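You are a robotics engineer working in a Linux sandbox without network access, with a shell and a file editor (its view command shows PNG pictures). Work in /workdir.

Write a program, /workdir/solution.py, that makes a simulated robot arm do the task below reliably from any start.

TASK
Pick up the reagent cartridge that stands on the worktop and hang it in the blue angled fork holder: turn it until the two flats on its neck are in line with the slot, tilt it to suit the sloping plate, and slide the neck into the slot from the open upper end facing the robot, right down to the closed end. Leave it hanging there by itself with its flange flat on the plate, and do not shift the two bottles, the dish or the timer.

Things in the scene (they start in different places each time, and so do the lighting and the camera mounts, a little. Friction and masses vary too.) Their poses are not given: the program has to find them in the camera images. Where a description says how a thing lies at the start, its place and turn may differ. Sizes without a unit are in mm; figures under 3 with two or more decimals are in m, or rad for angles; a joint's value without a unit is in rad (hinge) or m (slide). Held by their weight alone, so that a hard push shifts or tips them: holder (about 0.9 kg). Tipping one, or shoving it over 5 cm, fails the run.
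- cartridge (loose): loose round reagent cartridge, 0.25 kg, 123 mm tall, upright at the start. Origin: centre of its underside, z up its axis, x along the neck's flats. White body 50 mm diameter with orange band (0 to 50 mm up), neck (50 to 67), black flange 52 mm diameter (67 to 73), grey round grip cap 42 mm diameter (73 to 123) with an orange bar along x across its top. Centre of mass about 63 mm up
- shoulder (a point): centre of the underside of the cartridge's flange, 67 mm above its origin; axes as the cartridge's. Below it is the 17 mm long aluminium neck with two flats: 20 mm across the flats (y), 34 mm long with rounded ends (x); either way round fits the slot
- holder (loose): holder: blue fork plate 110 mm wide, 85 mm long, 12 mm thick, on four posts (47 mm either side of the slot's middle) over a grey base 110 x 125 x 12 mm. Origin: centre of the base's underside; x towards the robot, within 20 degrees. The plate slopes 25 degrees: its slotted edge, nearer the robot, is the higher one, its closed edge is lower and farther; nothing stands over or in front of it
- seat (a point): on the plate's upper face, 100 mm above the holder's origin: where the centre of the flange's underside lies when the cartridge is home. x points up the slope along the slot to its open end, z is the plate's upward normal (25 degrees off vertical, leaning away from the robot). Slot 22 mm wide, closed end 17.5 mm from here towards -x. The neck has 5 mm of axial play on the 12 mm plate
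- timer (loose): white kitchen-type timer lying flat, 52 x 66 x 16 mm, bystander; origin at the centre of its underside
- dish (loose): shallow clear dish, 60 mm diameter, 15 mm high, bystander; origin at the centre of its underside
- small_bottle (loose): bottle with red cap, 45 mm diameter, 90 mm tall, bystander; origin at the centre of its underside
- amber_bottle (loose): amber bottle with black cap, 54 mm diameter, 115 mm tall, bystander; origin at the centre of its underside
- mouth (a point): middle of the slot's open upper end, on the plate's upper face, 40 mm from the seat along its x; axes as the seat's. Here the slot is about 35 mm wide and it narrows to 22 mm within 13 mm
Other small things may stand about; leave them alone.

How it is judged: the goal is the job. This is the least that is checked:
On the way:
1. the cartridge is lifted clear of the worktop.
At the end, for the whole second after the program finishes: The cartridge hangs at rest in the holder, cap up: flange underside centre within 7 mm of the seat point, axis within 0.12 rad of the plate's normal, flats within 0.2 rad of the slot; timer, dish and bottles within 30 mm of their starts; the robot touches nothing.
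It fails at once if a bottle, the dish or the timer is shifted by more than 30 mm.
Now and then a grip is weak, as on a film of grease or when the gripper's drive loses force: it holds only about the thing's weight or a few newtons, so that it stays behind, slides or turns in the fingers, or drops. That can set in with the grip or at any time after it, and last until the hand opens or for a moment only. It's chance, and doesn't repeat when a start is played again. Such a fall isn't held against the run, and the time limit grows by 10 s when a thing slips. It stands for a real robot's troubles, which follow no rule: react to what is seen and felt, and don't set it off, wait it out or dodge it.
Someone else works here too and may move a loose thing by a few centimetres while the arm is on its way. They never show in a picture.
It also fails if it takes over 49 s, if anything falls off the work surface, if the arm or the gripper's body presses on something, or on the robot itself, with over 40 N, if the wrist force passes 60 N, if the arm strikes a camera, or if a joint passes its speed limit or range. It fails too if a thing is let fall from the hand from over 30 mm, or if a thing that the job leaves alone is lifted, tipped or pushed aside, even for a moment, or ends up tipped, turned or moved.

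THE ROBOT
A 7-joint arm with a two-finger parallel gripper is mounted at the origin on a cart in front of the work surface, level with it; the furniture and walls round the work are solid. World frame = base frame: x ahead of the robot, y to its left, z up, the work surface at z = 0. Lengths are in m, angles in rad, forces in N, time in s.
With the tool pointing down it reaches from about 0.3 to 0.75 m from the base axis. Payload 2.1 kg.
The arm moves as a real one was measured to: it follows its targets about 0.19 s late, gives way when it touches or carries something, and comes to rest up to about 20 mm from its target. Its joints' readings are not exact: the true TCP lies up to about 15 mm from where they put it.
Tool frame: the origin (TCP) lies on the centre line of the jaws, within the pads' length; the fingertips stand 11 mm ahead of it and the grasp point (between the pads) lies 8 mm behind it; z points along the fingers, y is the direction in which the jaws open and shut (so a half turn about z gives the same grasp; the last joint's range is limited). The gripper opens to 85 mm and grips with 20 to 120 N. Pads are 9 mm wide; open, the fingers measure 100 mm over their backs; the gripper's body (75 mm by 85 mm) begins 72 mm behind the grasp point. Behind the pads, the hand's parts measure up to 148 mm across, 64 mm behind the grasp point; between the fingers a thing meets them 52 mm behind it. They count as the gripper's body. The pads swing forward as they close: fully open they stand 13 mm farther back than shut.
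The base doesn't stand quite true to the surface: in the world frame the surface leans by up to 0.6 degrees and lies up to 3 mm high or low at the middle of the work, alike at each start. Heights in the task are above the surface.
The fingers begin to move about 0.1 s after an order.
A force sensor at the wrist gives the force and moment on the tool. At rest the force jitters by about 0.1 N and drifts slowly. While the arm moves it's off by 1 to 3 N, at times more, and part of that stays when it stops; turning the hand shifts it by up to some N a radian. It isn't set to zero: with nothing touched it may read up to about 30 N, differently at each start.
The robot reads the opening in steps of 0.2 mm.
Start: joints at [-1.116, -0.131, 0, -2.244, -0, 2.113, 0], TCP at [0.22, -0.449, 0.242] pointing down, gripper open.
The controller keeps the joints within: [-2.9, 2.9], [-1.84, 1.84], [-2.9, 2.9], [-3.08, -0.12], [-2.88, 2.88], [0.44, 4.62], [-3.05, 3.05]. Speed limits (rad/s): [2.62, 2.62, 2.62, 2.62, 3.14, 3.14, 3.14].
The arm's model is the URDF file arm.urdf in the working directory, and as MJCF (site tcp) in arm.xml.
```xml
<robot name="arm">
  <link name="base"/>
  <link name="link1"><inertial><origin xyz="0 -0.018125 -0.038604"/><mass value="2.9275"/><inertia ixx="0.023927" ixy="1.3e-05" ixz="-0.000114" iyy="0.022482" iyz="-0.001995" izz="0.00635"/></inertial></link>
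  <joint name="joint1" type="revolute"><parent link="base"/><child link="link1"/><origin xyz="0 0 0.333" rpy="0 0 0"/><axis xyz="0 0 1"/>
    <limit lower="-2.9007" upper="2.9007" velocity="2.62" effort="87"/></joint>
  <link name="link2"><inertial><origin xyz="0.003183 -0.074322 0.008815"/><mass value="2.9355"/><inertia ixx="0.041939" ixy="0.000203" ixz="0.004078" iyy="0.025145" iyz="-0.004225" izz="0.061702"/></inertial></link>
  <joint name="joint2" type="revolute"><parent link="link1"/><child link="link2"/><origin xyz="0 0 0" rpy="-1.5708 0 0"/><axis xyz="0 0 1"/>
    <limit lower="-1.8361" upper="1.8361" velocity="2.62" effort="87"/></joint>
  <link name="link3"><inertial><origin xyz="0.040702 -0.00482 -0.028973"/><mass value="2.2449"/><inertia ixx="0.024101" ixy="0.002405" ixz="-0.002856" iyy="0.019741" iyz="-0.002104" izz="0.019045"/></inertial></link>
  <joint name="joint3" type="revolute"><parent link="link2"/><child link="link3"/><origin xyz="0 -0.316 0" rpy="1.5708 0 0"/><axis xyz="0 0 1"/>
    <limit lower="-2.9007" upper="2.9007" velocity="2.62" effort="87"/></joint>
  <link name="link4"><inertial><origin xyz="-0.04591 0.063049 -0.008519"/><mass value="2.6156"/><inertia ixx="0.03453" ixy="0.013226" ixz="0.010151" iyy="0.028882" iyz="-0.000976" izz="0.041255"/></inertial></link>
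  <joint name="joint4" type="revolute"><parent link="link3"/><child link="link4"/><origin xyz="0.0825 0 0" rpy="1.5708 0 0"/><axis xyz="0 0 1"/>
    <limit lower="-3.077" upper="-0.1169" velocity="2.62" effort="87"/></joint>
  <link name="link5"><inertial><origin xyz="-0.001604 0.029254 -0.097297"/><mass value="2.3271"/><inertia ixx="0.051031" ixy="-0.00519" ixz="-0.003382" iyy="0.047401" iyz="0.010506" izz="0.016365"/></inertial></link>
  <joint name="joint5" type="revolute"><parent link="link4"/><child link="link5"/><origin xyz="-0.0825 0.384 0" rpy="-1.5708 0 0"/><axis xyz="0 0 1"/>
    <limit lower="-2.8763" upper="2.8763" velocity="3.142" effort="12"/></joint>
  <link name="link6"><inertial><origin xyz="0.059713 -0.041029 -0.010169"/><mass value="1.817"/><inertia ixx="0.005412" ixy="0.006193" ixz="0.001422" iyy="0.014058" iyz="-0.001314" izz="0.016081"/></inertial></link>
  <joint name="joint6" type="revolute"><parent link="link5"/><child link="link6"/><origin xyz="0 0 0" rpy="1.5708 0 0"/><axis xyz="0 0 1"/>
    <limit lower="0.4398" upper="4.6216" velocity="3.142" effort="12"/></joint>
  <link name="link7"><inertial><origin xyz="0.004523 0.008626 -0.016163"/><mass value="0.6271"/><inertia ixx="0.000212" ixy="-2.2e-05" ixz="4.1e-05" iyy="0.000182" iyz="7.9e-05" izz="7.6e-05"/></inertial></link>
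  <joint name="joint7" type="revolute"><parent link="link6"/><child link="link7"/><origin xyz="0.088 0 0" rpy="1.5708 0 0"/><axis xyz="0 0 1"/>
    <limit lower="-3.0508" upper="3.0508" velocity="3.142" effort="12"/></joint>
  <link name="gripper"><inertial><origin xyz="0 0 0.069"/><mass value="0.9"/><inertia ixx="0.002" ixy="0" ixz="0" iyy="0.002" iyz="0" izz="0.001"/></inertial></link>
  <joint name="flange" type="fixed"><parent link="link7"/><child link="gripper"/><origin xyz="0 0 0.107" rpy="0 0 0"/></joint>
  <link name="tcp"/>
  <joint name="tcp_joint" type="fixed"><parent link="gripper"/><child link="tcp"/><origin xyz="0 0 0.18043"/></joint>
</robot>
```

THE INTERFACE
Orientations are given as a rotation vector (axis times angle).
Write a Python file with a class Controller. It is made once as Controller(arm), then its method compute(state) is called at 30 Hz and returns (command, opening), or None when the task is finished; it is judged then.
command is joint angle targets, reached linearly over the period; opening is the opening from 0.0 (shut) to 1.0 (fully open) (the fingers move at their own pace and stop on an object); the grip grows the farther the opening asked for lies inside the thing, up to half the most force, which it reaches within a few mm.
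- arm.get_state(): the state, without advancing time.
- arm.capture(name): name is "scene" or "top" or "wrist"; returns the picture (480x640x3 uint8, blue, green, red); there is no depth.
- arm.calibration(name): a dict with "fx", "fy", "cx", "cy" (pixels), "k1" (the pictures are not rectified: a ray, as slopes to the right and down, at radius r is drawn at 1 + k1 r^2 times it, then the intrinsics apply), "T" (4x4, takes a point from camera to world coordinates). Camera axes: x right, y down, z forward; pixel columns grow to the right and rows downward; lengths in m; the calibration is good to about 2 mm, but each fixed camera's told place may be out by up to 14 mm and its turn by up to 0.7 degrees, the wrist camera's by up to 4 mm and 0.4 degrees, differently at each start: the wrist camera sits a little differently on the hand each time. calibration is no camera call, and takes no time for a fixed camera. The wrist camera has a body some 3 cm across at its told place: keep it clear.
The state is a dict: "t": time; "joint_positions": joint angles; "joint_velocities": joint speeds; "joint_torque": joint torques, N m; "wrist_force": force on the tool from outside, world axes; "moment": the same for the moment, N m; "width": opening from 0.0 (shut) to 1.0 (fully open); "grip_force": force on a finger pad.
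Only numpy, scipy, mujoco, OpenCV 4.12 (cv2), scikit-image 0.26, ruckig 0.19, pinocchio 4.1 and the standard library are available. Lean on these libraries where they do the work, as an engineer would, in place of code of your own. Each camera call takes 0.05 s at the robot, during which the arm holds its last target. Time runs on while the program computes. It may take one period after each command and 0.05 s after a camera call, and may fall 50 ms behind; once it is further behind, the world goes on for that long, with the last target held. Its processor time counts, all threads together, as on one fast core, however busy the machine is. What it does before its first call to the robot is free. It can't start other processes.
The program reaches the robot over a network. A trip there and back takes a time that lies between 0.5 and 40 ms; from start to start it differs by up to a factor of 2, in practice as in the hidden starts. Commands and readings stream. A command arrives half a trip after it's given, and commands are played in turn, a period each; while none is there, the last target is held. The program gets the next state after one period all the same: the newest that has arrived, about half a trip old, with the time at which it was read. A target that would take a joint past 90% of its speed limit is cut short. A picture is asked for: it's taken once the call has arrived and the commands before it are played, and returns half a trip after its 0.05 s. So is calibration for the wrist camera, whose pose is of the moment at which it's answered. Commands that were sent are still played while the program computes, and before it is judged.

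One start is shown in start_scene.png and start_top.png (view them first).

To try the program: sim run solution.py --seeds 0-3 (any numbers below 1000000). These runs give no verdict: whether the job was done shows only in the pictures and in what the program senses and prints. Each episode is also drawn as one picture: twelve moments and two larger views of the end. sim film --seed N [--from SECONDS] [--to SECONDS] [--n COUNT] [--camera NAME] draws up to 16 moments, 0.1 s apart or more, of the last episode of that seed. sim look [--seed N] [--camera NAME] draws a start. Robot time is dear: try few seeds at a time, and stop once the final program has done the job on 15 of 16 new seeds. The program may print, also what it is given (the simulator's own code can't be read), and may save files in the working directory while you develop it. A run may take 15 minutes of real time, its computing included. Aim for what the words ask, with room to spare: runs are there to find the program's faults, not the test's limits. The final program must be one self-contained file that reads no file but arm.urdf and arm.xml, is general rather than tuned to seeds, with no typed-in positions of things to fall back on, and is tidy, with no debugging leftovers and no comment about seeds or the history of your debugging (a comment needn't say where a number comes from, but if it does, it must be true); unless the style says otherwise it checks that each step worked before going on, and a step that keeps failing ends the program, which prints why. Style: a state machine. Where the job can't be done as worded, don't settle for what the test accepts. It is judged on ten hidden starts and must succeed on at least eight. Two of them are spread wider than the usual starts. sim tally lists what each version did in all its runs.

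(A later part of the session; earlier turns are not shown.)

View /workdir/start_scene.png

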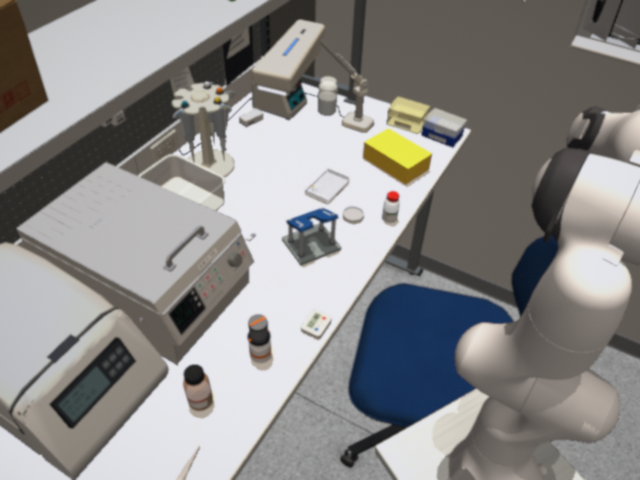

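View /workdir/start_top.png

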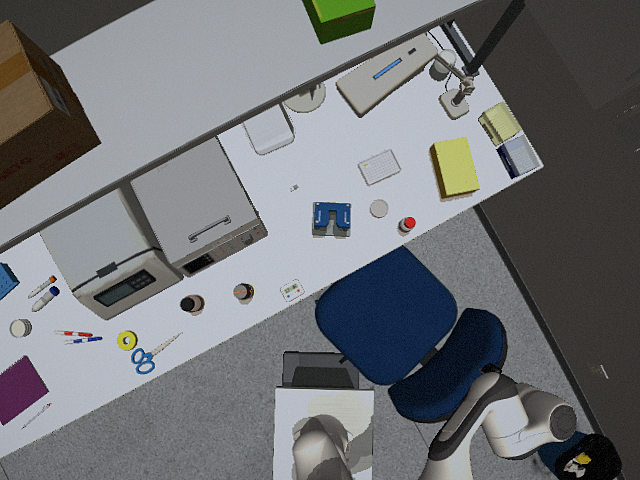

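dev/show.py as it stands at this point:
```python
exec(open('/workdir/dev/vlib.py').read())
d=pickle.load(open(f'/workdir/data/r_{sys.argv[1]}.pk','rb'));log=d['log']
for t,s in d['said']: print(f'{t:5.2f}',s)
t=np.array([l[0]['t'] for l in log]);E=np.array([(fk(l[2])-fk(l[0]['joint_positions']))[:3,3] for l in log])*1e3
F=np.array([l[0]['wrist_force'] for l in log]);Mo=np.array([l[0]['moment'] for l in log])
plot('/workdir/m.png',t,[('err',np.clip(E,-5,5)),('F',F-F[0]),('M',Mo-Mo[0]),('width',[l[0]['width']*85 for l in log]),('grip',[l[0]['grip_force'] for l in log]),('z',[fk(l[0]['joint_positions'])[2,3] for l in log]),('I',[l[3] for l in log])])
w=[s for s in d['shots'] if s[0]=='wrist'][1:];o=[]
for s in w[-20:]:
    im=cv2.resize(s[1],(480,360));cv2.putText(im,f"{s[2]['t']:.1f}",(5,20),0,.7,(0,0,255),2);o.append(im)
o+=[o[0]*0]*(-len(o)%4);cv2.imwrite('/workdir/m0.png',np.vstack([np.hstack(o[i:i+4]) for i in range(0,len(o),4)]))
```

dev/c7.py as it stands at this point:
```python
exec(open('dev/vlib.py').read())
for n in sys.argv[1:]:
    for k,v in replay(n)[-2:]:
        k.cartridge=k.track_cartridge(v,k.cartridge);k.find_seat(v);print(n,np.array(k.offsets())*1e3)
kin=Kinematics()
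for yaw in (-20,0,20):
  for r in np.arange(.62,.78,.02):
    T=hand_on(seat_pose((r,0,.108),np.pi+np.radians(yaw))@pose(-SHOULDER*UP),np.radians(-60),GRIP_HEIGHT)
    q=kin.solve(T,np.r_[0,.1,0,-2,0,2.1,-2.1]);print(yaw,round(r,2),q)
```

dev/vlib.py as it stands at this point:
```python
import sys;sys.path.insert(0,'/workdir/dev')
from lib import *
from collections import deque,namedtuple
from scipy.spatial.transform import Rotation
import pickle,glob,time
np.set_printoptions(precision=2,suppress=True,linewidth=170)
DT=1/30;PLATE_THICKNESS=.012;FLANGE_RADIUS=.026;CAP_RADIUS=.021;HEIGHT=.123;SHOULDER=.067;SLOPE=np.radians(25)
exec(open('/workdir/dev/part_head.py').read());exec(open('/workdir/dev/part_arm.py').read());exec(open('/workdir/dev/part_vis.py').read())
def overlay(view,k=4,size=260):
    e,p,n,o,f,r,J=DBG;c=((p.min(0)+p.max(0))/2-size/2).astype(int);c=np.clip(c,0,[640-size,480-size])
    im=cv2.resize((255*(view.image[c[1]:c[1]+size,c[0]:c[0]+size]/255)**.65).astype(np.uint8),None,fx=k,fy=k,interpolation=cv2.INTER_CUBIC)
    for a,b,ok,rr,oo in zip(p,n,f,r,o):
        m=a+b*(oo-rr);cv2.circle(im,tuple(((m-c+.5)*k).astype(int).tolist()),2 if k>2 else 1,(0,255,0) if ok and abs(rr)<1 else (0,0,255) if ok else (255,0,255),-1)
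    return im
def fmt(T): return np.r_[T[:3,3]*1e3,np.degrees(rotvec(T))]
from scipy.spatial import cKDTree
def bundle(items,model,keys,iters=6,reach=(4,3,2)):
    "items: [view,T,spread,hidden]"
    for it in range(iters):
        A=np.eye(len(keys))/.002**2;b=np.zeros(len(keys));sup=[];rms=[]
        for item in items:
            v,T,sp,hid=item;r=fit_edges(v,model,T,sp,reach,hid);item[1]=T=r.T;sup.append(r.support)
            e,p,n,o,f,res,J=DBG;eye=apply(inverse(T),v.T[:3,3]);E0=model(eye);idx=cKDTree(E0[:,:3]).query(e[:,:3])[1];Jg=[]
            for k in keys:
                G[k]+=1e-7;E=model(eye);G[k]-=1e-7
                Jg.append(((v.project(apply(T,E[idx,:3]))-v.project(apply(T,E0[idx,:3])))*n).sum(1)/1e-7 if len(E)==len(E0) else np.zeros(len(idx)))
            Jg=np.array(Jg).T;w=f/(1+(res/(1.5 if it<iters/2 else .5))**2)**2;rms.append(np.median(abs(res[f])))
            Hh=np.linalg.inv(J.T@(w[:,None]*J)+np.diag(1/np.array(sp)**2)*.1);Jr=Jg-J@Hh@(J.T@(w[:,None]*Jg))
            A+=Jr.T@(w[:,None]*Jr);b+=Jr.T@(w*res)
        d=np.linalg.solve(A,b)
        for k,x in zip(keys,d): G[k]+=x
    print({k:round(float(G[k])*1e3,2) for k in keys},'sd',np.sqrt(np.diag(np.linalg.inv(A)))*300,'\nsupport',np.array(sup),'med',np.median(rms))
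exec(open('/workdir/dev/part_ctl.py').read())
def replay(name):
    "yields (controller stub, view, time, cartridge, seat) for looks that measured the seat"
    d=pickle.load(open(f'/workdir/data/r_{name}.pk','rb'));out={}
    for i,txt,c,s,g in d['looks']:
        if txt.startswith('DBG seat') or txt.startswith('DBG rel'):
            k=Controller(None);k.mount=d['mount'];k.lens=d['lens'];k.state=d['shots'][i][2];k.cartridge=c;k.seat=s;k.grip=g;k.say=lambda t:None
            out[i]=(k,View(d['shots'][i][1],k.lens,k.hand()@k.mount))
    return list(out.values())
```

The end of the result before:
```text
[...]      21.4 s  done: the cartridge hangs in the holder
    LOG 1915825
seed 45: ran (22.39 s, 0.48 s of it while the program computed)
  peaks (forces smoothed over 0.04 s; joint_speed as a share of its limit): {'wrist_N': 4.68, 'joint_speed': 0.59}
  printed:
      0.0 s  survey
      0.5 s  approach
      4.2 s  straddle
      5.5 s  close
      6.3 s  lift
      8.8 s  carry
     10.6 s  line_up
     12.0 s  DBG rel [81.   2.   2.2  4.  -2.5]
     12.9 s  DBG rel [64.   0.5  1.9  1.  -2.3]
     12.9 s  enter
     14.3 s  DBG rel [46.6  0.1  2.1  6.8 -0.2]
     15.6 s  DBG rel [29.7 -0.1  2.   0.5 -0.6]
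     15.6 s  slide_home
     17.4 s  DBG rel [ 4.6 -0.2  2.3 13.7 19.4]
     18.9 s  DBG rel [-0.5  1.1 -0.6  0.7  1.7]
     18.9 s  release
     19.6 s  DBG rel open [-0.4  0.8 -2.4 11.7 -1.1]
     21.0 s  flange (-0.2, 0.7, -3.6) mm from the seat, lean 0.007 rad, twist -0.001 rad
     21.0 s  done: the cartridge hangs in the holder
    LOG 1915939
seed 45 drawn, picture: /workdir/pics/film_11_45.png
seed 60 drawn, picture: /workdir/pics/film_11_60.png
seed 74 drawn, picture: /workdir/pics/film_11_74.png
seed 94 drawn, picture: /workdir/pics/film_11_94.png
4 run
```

```bash
cd /workdir; python dev/show.py 1916541
```

View /workdir/m.png

View /workdir/m0.png

View /workdir/pics/film_11_94.png

```text
 0.00 survey
 0.00 DBG mount [ 0.1 -0.4  0.3] 1.0
 0.57 approach
 3.20 DBG cart 0.96 142
 4.70 straddle
 4.78 DBG cart 0.97 156
 4.78 DBG off [-1.2 -1.7 54.1]
 6.05 DBG cart 0.95 150
 6.05 DBG off [-1.2 -0.9 -0.8]
 6.05 close
 6.82 lift
 7.83 DBG cart 0.97 137
 7.83 DBG grip [-0.   0.1 -1.6] [ 0.1 -0.4 -0.2]
 9.47 DBG cart 0.98 137
 9.47 DBG grip [-0.   0.1 -1.6] [ 0.1 -0.4 -0.2]
 9.47 carry
13.81 DBG cart 0.97 137
13.81 DBG grip [ 0.   0.  -1.4] [ 0.  -0.5 -0.1]
13.81 DBG seat 1.00 288 [575.7  42.6 110.1]
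13.81 line_up
15.25 DBG cart 0.97 137
15.25 DBG grip [-0.  -0.  -1.4] [-0.  -0.5 -0.1]
15.25 DBG seat 0.98 283 [574.5  45.1 109.9]
15.25 DBG rel [80.5  1.8  3.5  0.7 -3.3]
16.09 DBG cart 0.96 137
16.09 DBG grip [ 0.  -0.  -1.5] [-0.  -0.5 -0.2]
16.09 DBG seat 0.97 258 [574.4  45.3 109.3]
16.09 DBG rel [64.4  0.2  2.7  4.2 -1.6]
16.09 enter
17.44 DBG cart 0.97 137
17.44 DBG grip [ 0.  -0.  -1.5] [-0.  -0.5 -0.2]
17.44 DBG seat 0.97 228 [574.3  45.5 109. ]
17.44 DBG rel [46.8  0.2  2.1  0.4 -0.2]
18.86 DBG cart 0.98 138
18.86 DBG grip [ 0.  -0.  -1.4] [-0.1 -0.6 -0.1]
18.86 DBG seat 0.97 192 [574.2  45.6 108.6]
18.86 DBG rel [30.3 -0.1  2.1  2.   1.5]
18.86 slide_home
20.44 DBG cart 0.98 138
20.44 DBG grip [ 0.  -0.  -1.5] [-0.1 -0.5 -0.1]
20.44 DBG seat 0.99 137 [576.6  44.9 108.2]
20.44 DBG rel [ 4.7 -0.   2.1 12.1 11.1]
22.19 DBG cart 0.97 137
22.19 DBG grip [ 0.  -0.  -1.5] [-0.  -0.4 -0.2]
22.19 DBG seat 0.98 117 [576.5  45.  108. ]
22.19 DBG rel [-0.5  0.8 -0.3  8.2 -0.1]
22.19 release
23.07 DBG cart 0.97 151
23.07 DBG seat 0.99 143 [576.3  45.1 107.9]
23.07 DBG rel open [-0.4  0.8 -2.6 13.8  3.4]
24.26 DBG cart 0.59 167
24.26 giving up: can't see the cartridge in the holder after letting go
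```

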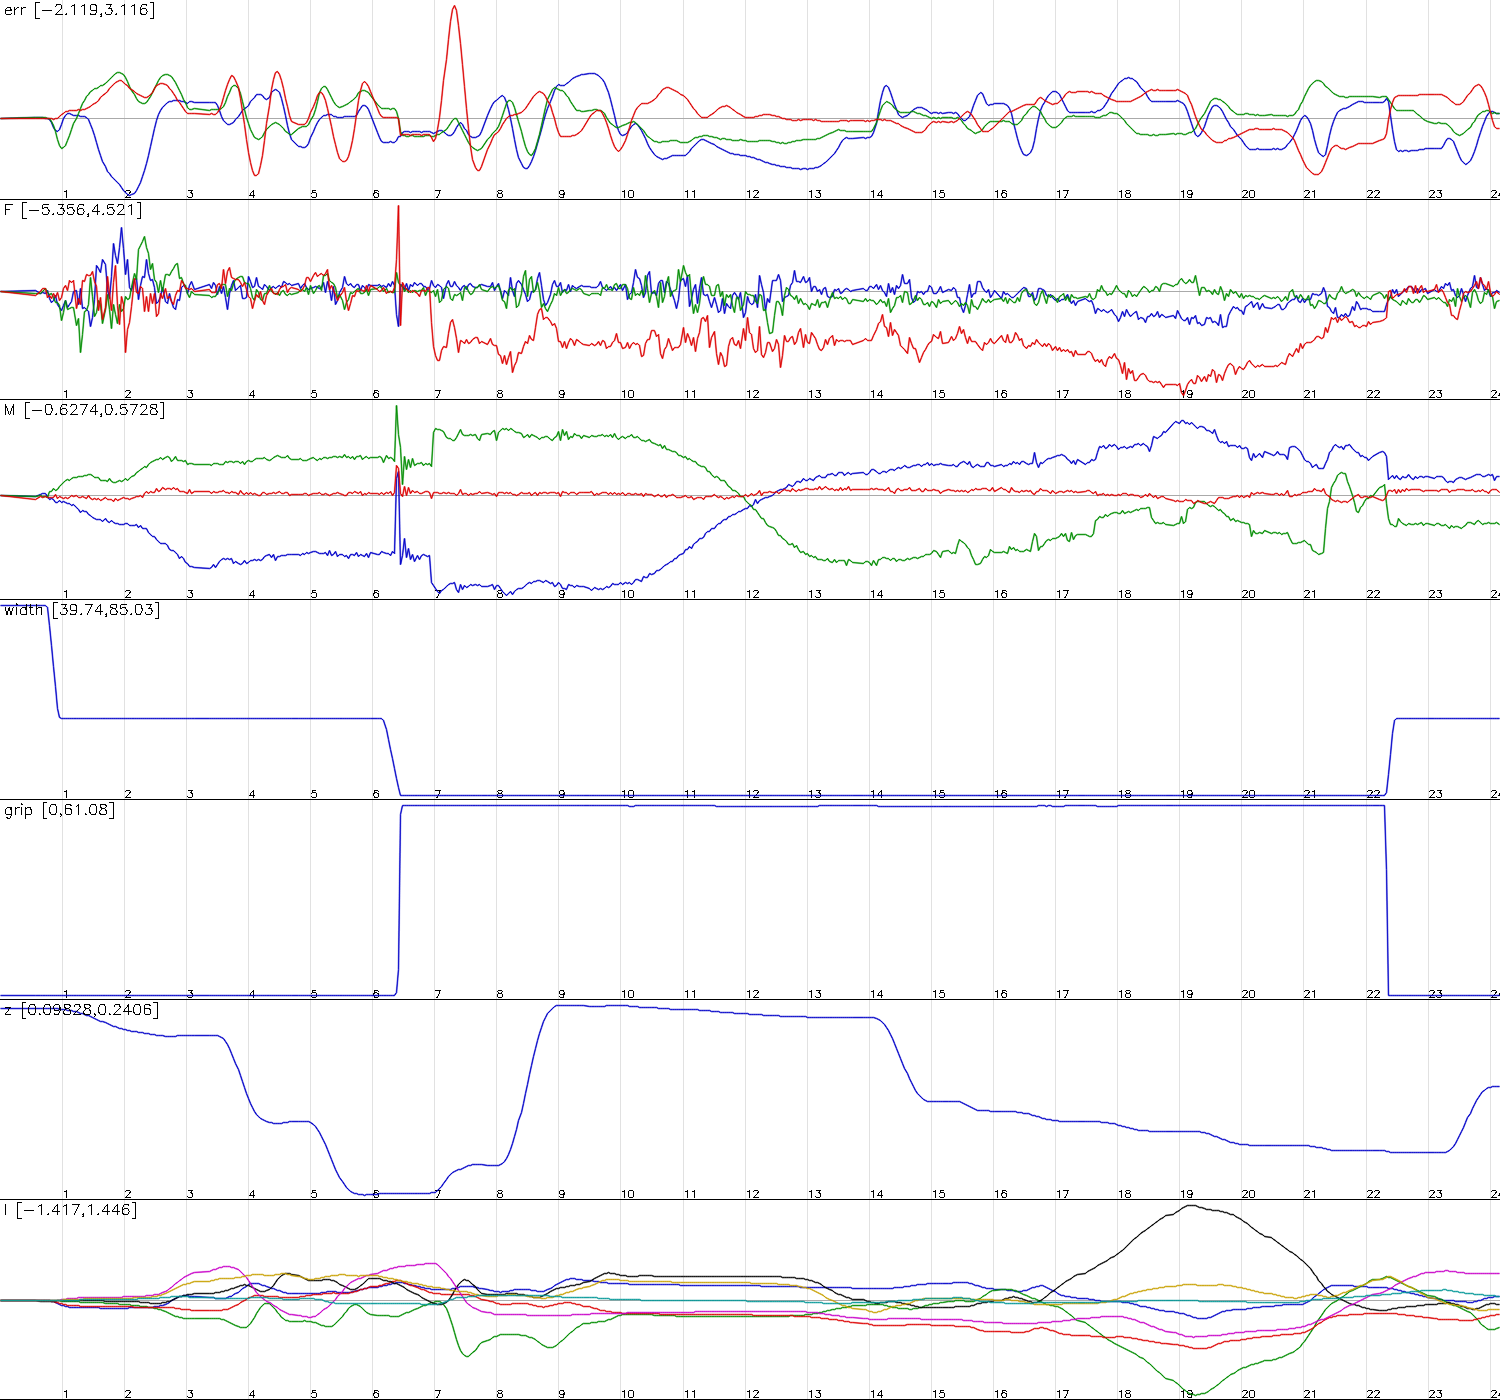

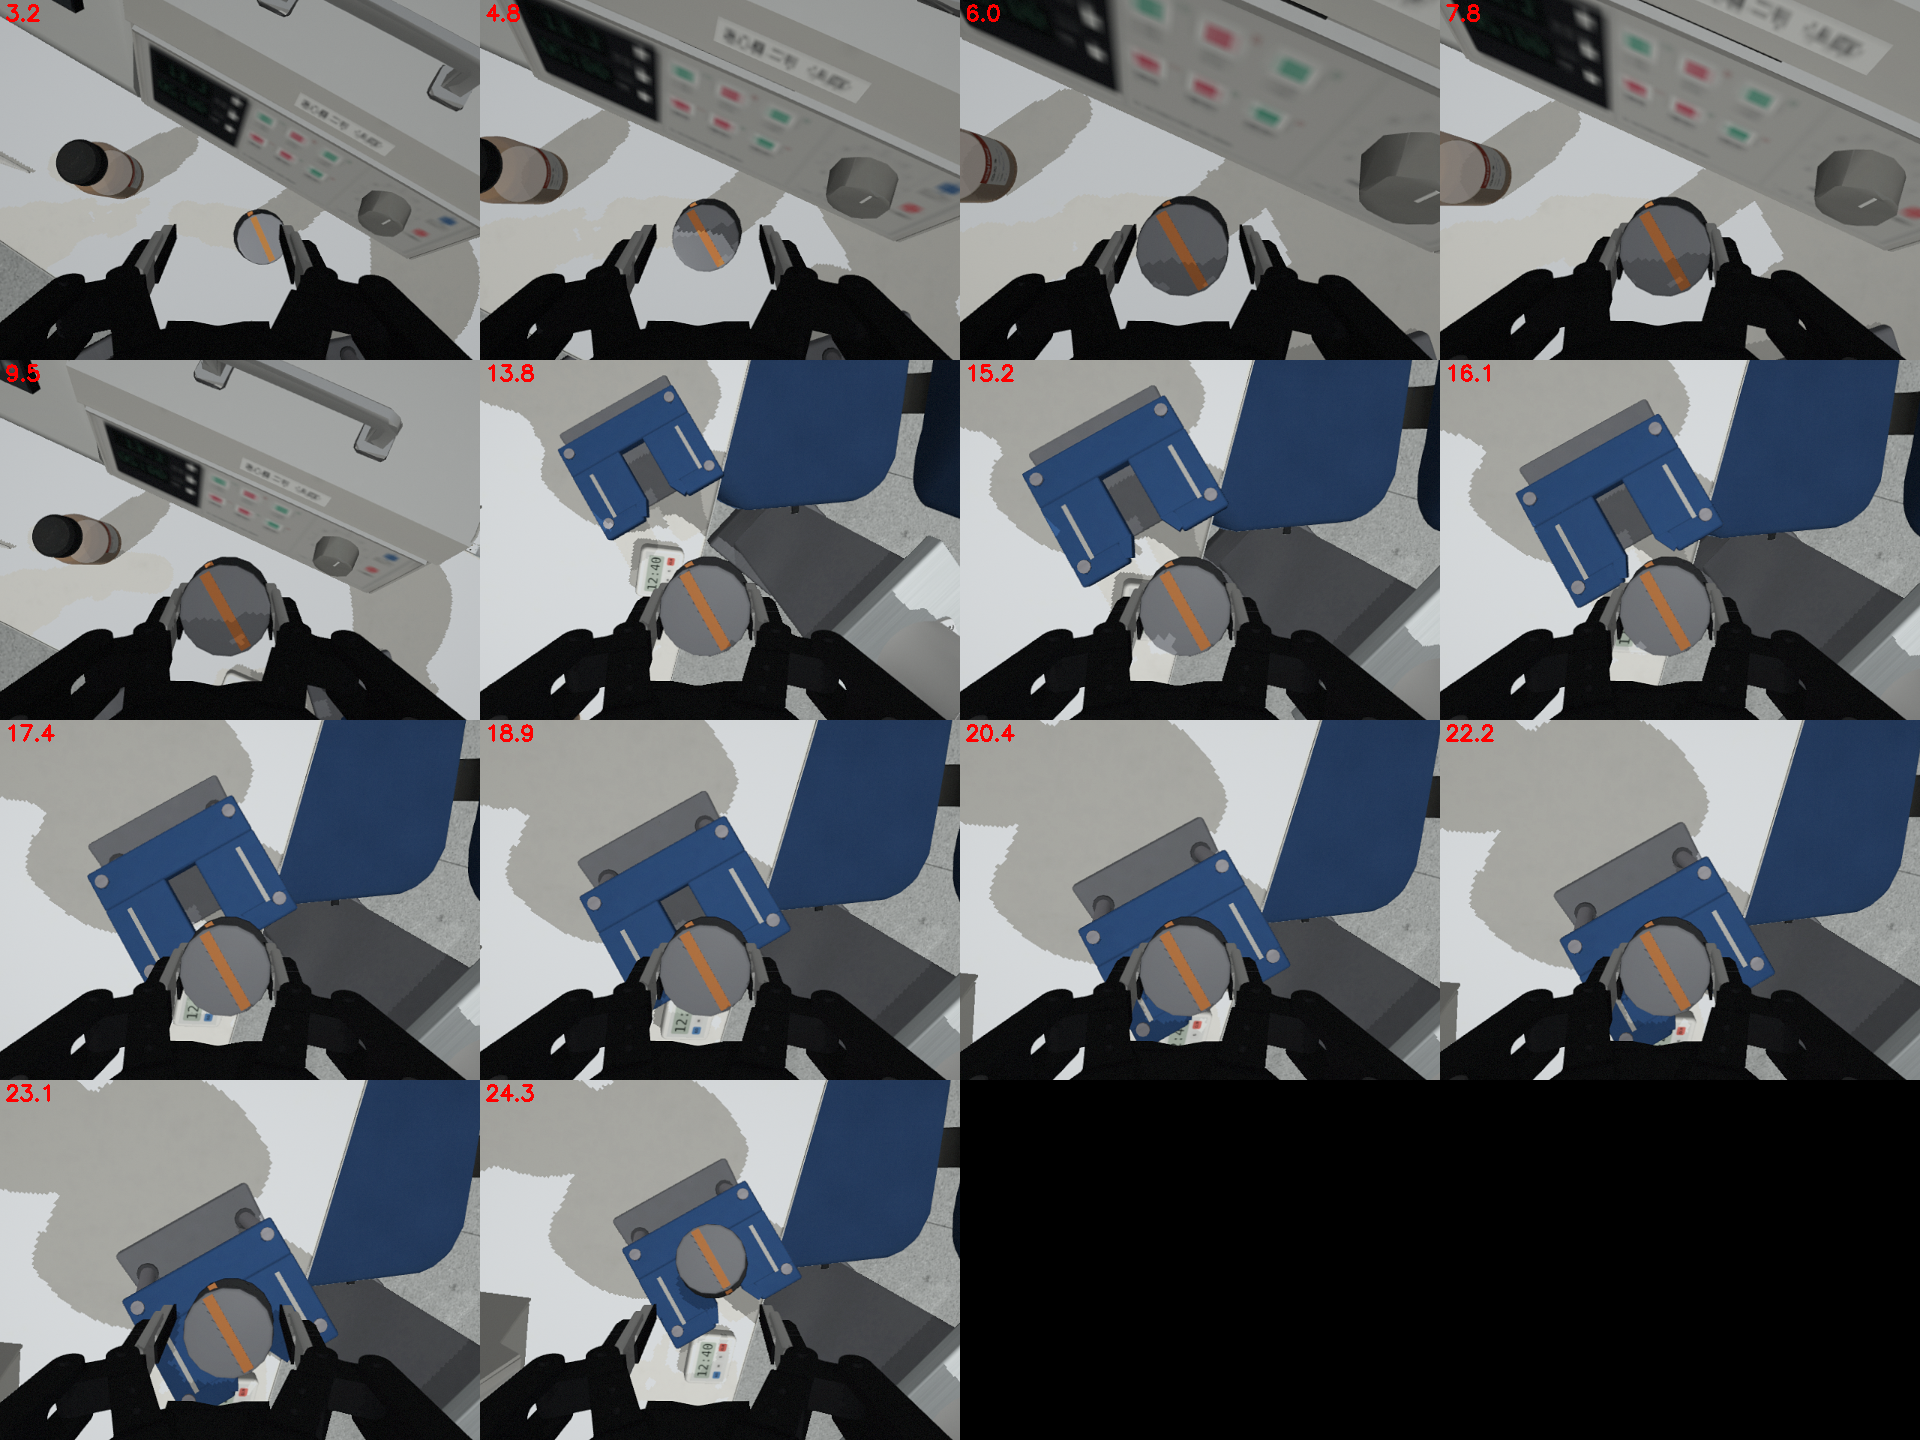

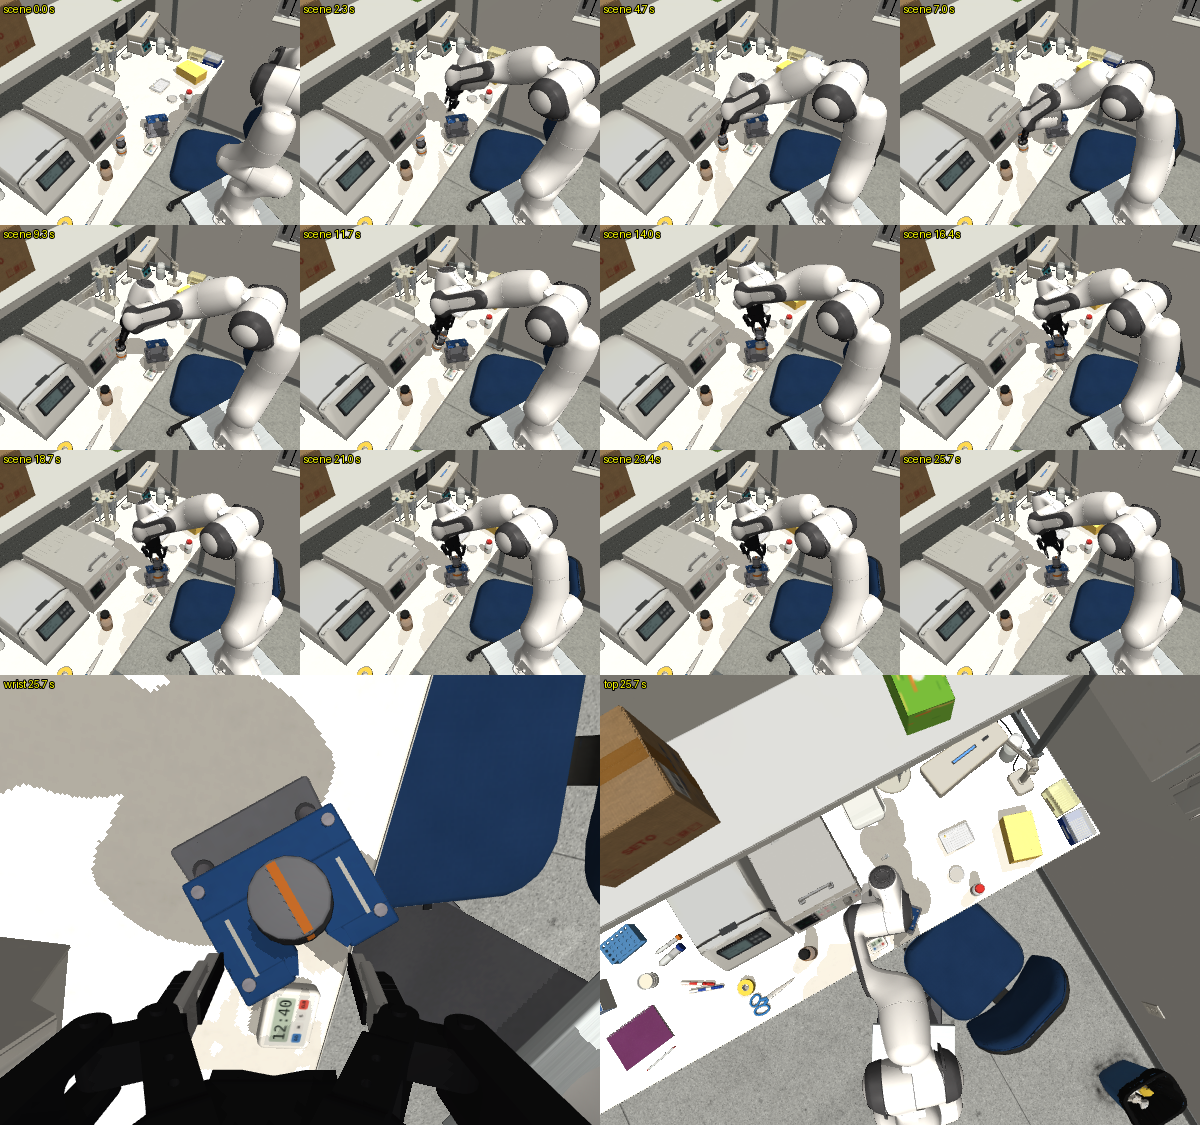

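```bash
cd /workdir; cat > dev/c9.py <<'E'
exec(open('dev/vlib.py').read())
def seated(name,idx):
    d=pickle.load(open(f'/workdir/data/r_{name}.pk','rb'));W=[s for s in d['shots'] if s[0]=='wrist'];k0=replay(name)[-1][0];out=[]
    for i in idx:
        k=Controller(None);k.mount=d['mount'];k.lens=d['lens'];k.state=W[i][2];k.cartridge=k0.cartridge;k.seat=k0.seat;k.say=lambda t:None
        v=View(W[i][1],k.lens,k.hand()@k.mount);assert k.find_seat(v);k.find_seat(v)
        x,y,z,l,tw=Controller.offsets(k0);T=k.seat@pose((x,y,-SHOULDER),tw*UP);out.append((k,v,T))
    return out
S=sum([seated(n,[-2,-1]) for n in '1916236 1916541 1915825 1915939'.split()],[])+sum([seated(n,[-1]) for n in '1806903 1807196 1806647'.split()],[])
if __name__=='__main__':
  sp=[.003,.003,.00002,.0005,.0005,.1]
  items=[[v,T,sp,k.behind_hand_or_plate] for k,v,T in S]
  bundle(items,cartridge_edges,'bl bw mw m1 cap fl flz0 flz1 capz bz mz'.split(),8,(3,2))
  o=[]
  for (k,v,T),it in zip(S,items):
    k.cartridge=k.track_cartridge(v,it[1]);print(None if k.cartridge is None else np.array(k.offsets())*1e3)
    fit_edges(v,cartridge_edges,it[1],sp,(2,),it[3]);o.append(overlay(v,4,160))
  cv2.imwrite('m.png',np.vstack([np.hstack(o[i:i+3]) for i in (0,3,6)]))
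E
python dev/c9.py
```

View /workdir/m.png

```text
{'bl': 18.89, 'bw': 2.51, 'mw': 2.61, 'm1': 25.1, 'cap': 20.44, 'fl': 25.78, 'flz0': 69.13, 'flz1': 72.78, 'capz': 123.25, 'bz': 124.78, 'mz': 74.72} sd [0.03 0.01 0.04 0.05 0.03 0.03 0.3  0.34 0.2  0.2  0.3 ] 
support [0.99 1.   0.97 0.99 0.97 1.   0.99 1.   0.96 0.95 0.97] med 0.12023344908925088
[-0.51 -0.15  0.31  3.93  2.51]
[-0.25 -0.4   0.33  4.28  4.41]
[-0.51  0.91 -0.27  6.72  2.38]
[-0.19  0.74 -0.13  6.22  2.05]
[-0.46 -0.64 -0.28 10.18 -2.68]
[-0.22 -0.61 -0.2   3.34 -2.91]
[-0.41  0.91 -0.12  5.44 -1.77]
[-0.17  0.65 -0.05  1.9  -1.83]
[-0.57  1.41  0.38  3.84  0.12]
[-0.51  0.59  0.96  6.31  2.21]
[-0.52  1.22 -0.02  3.15  1.91]
```

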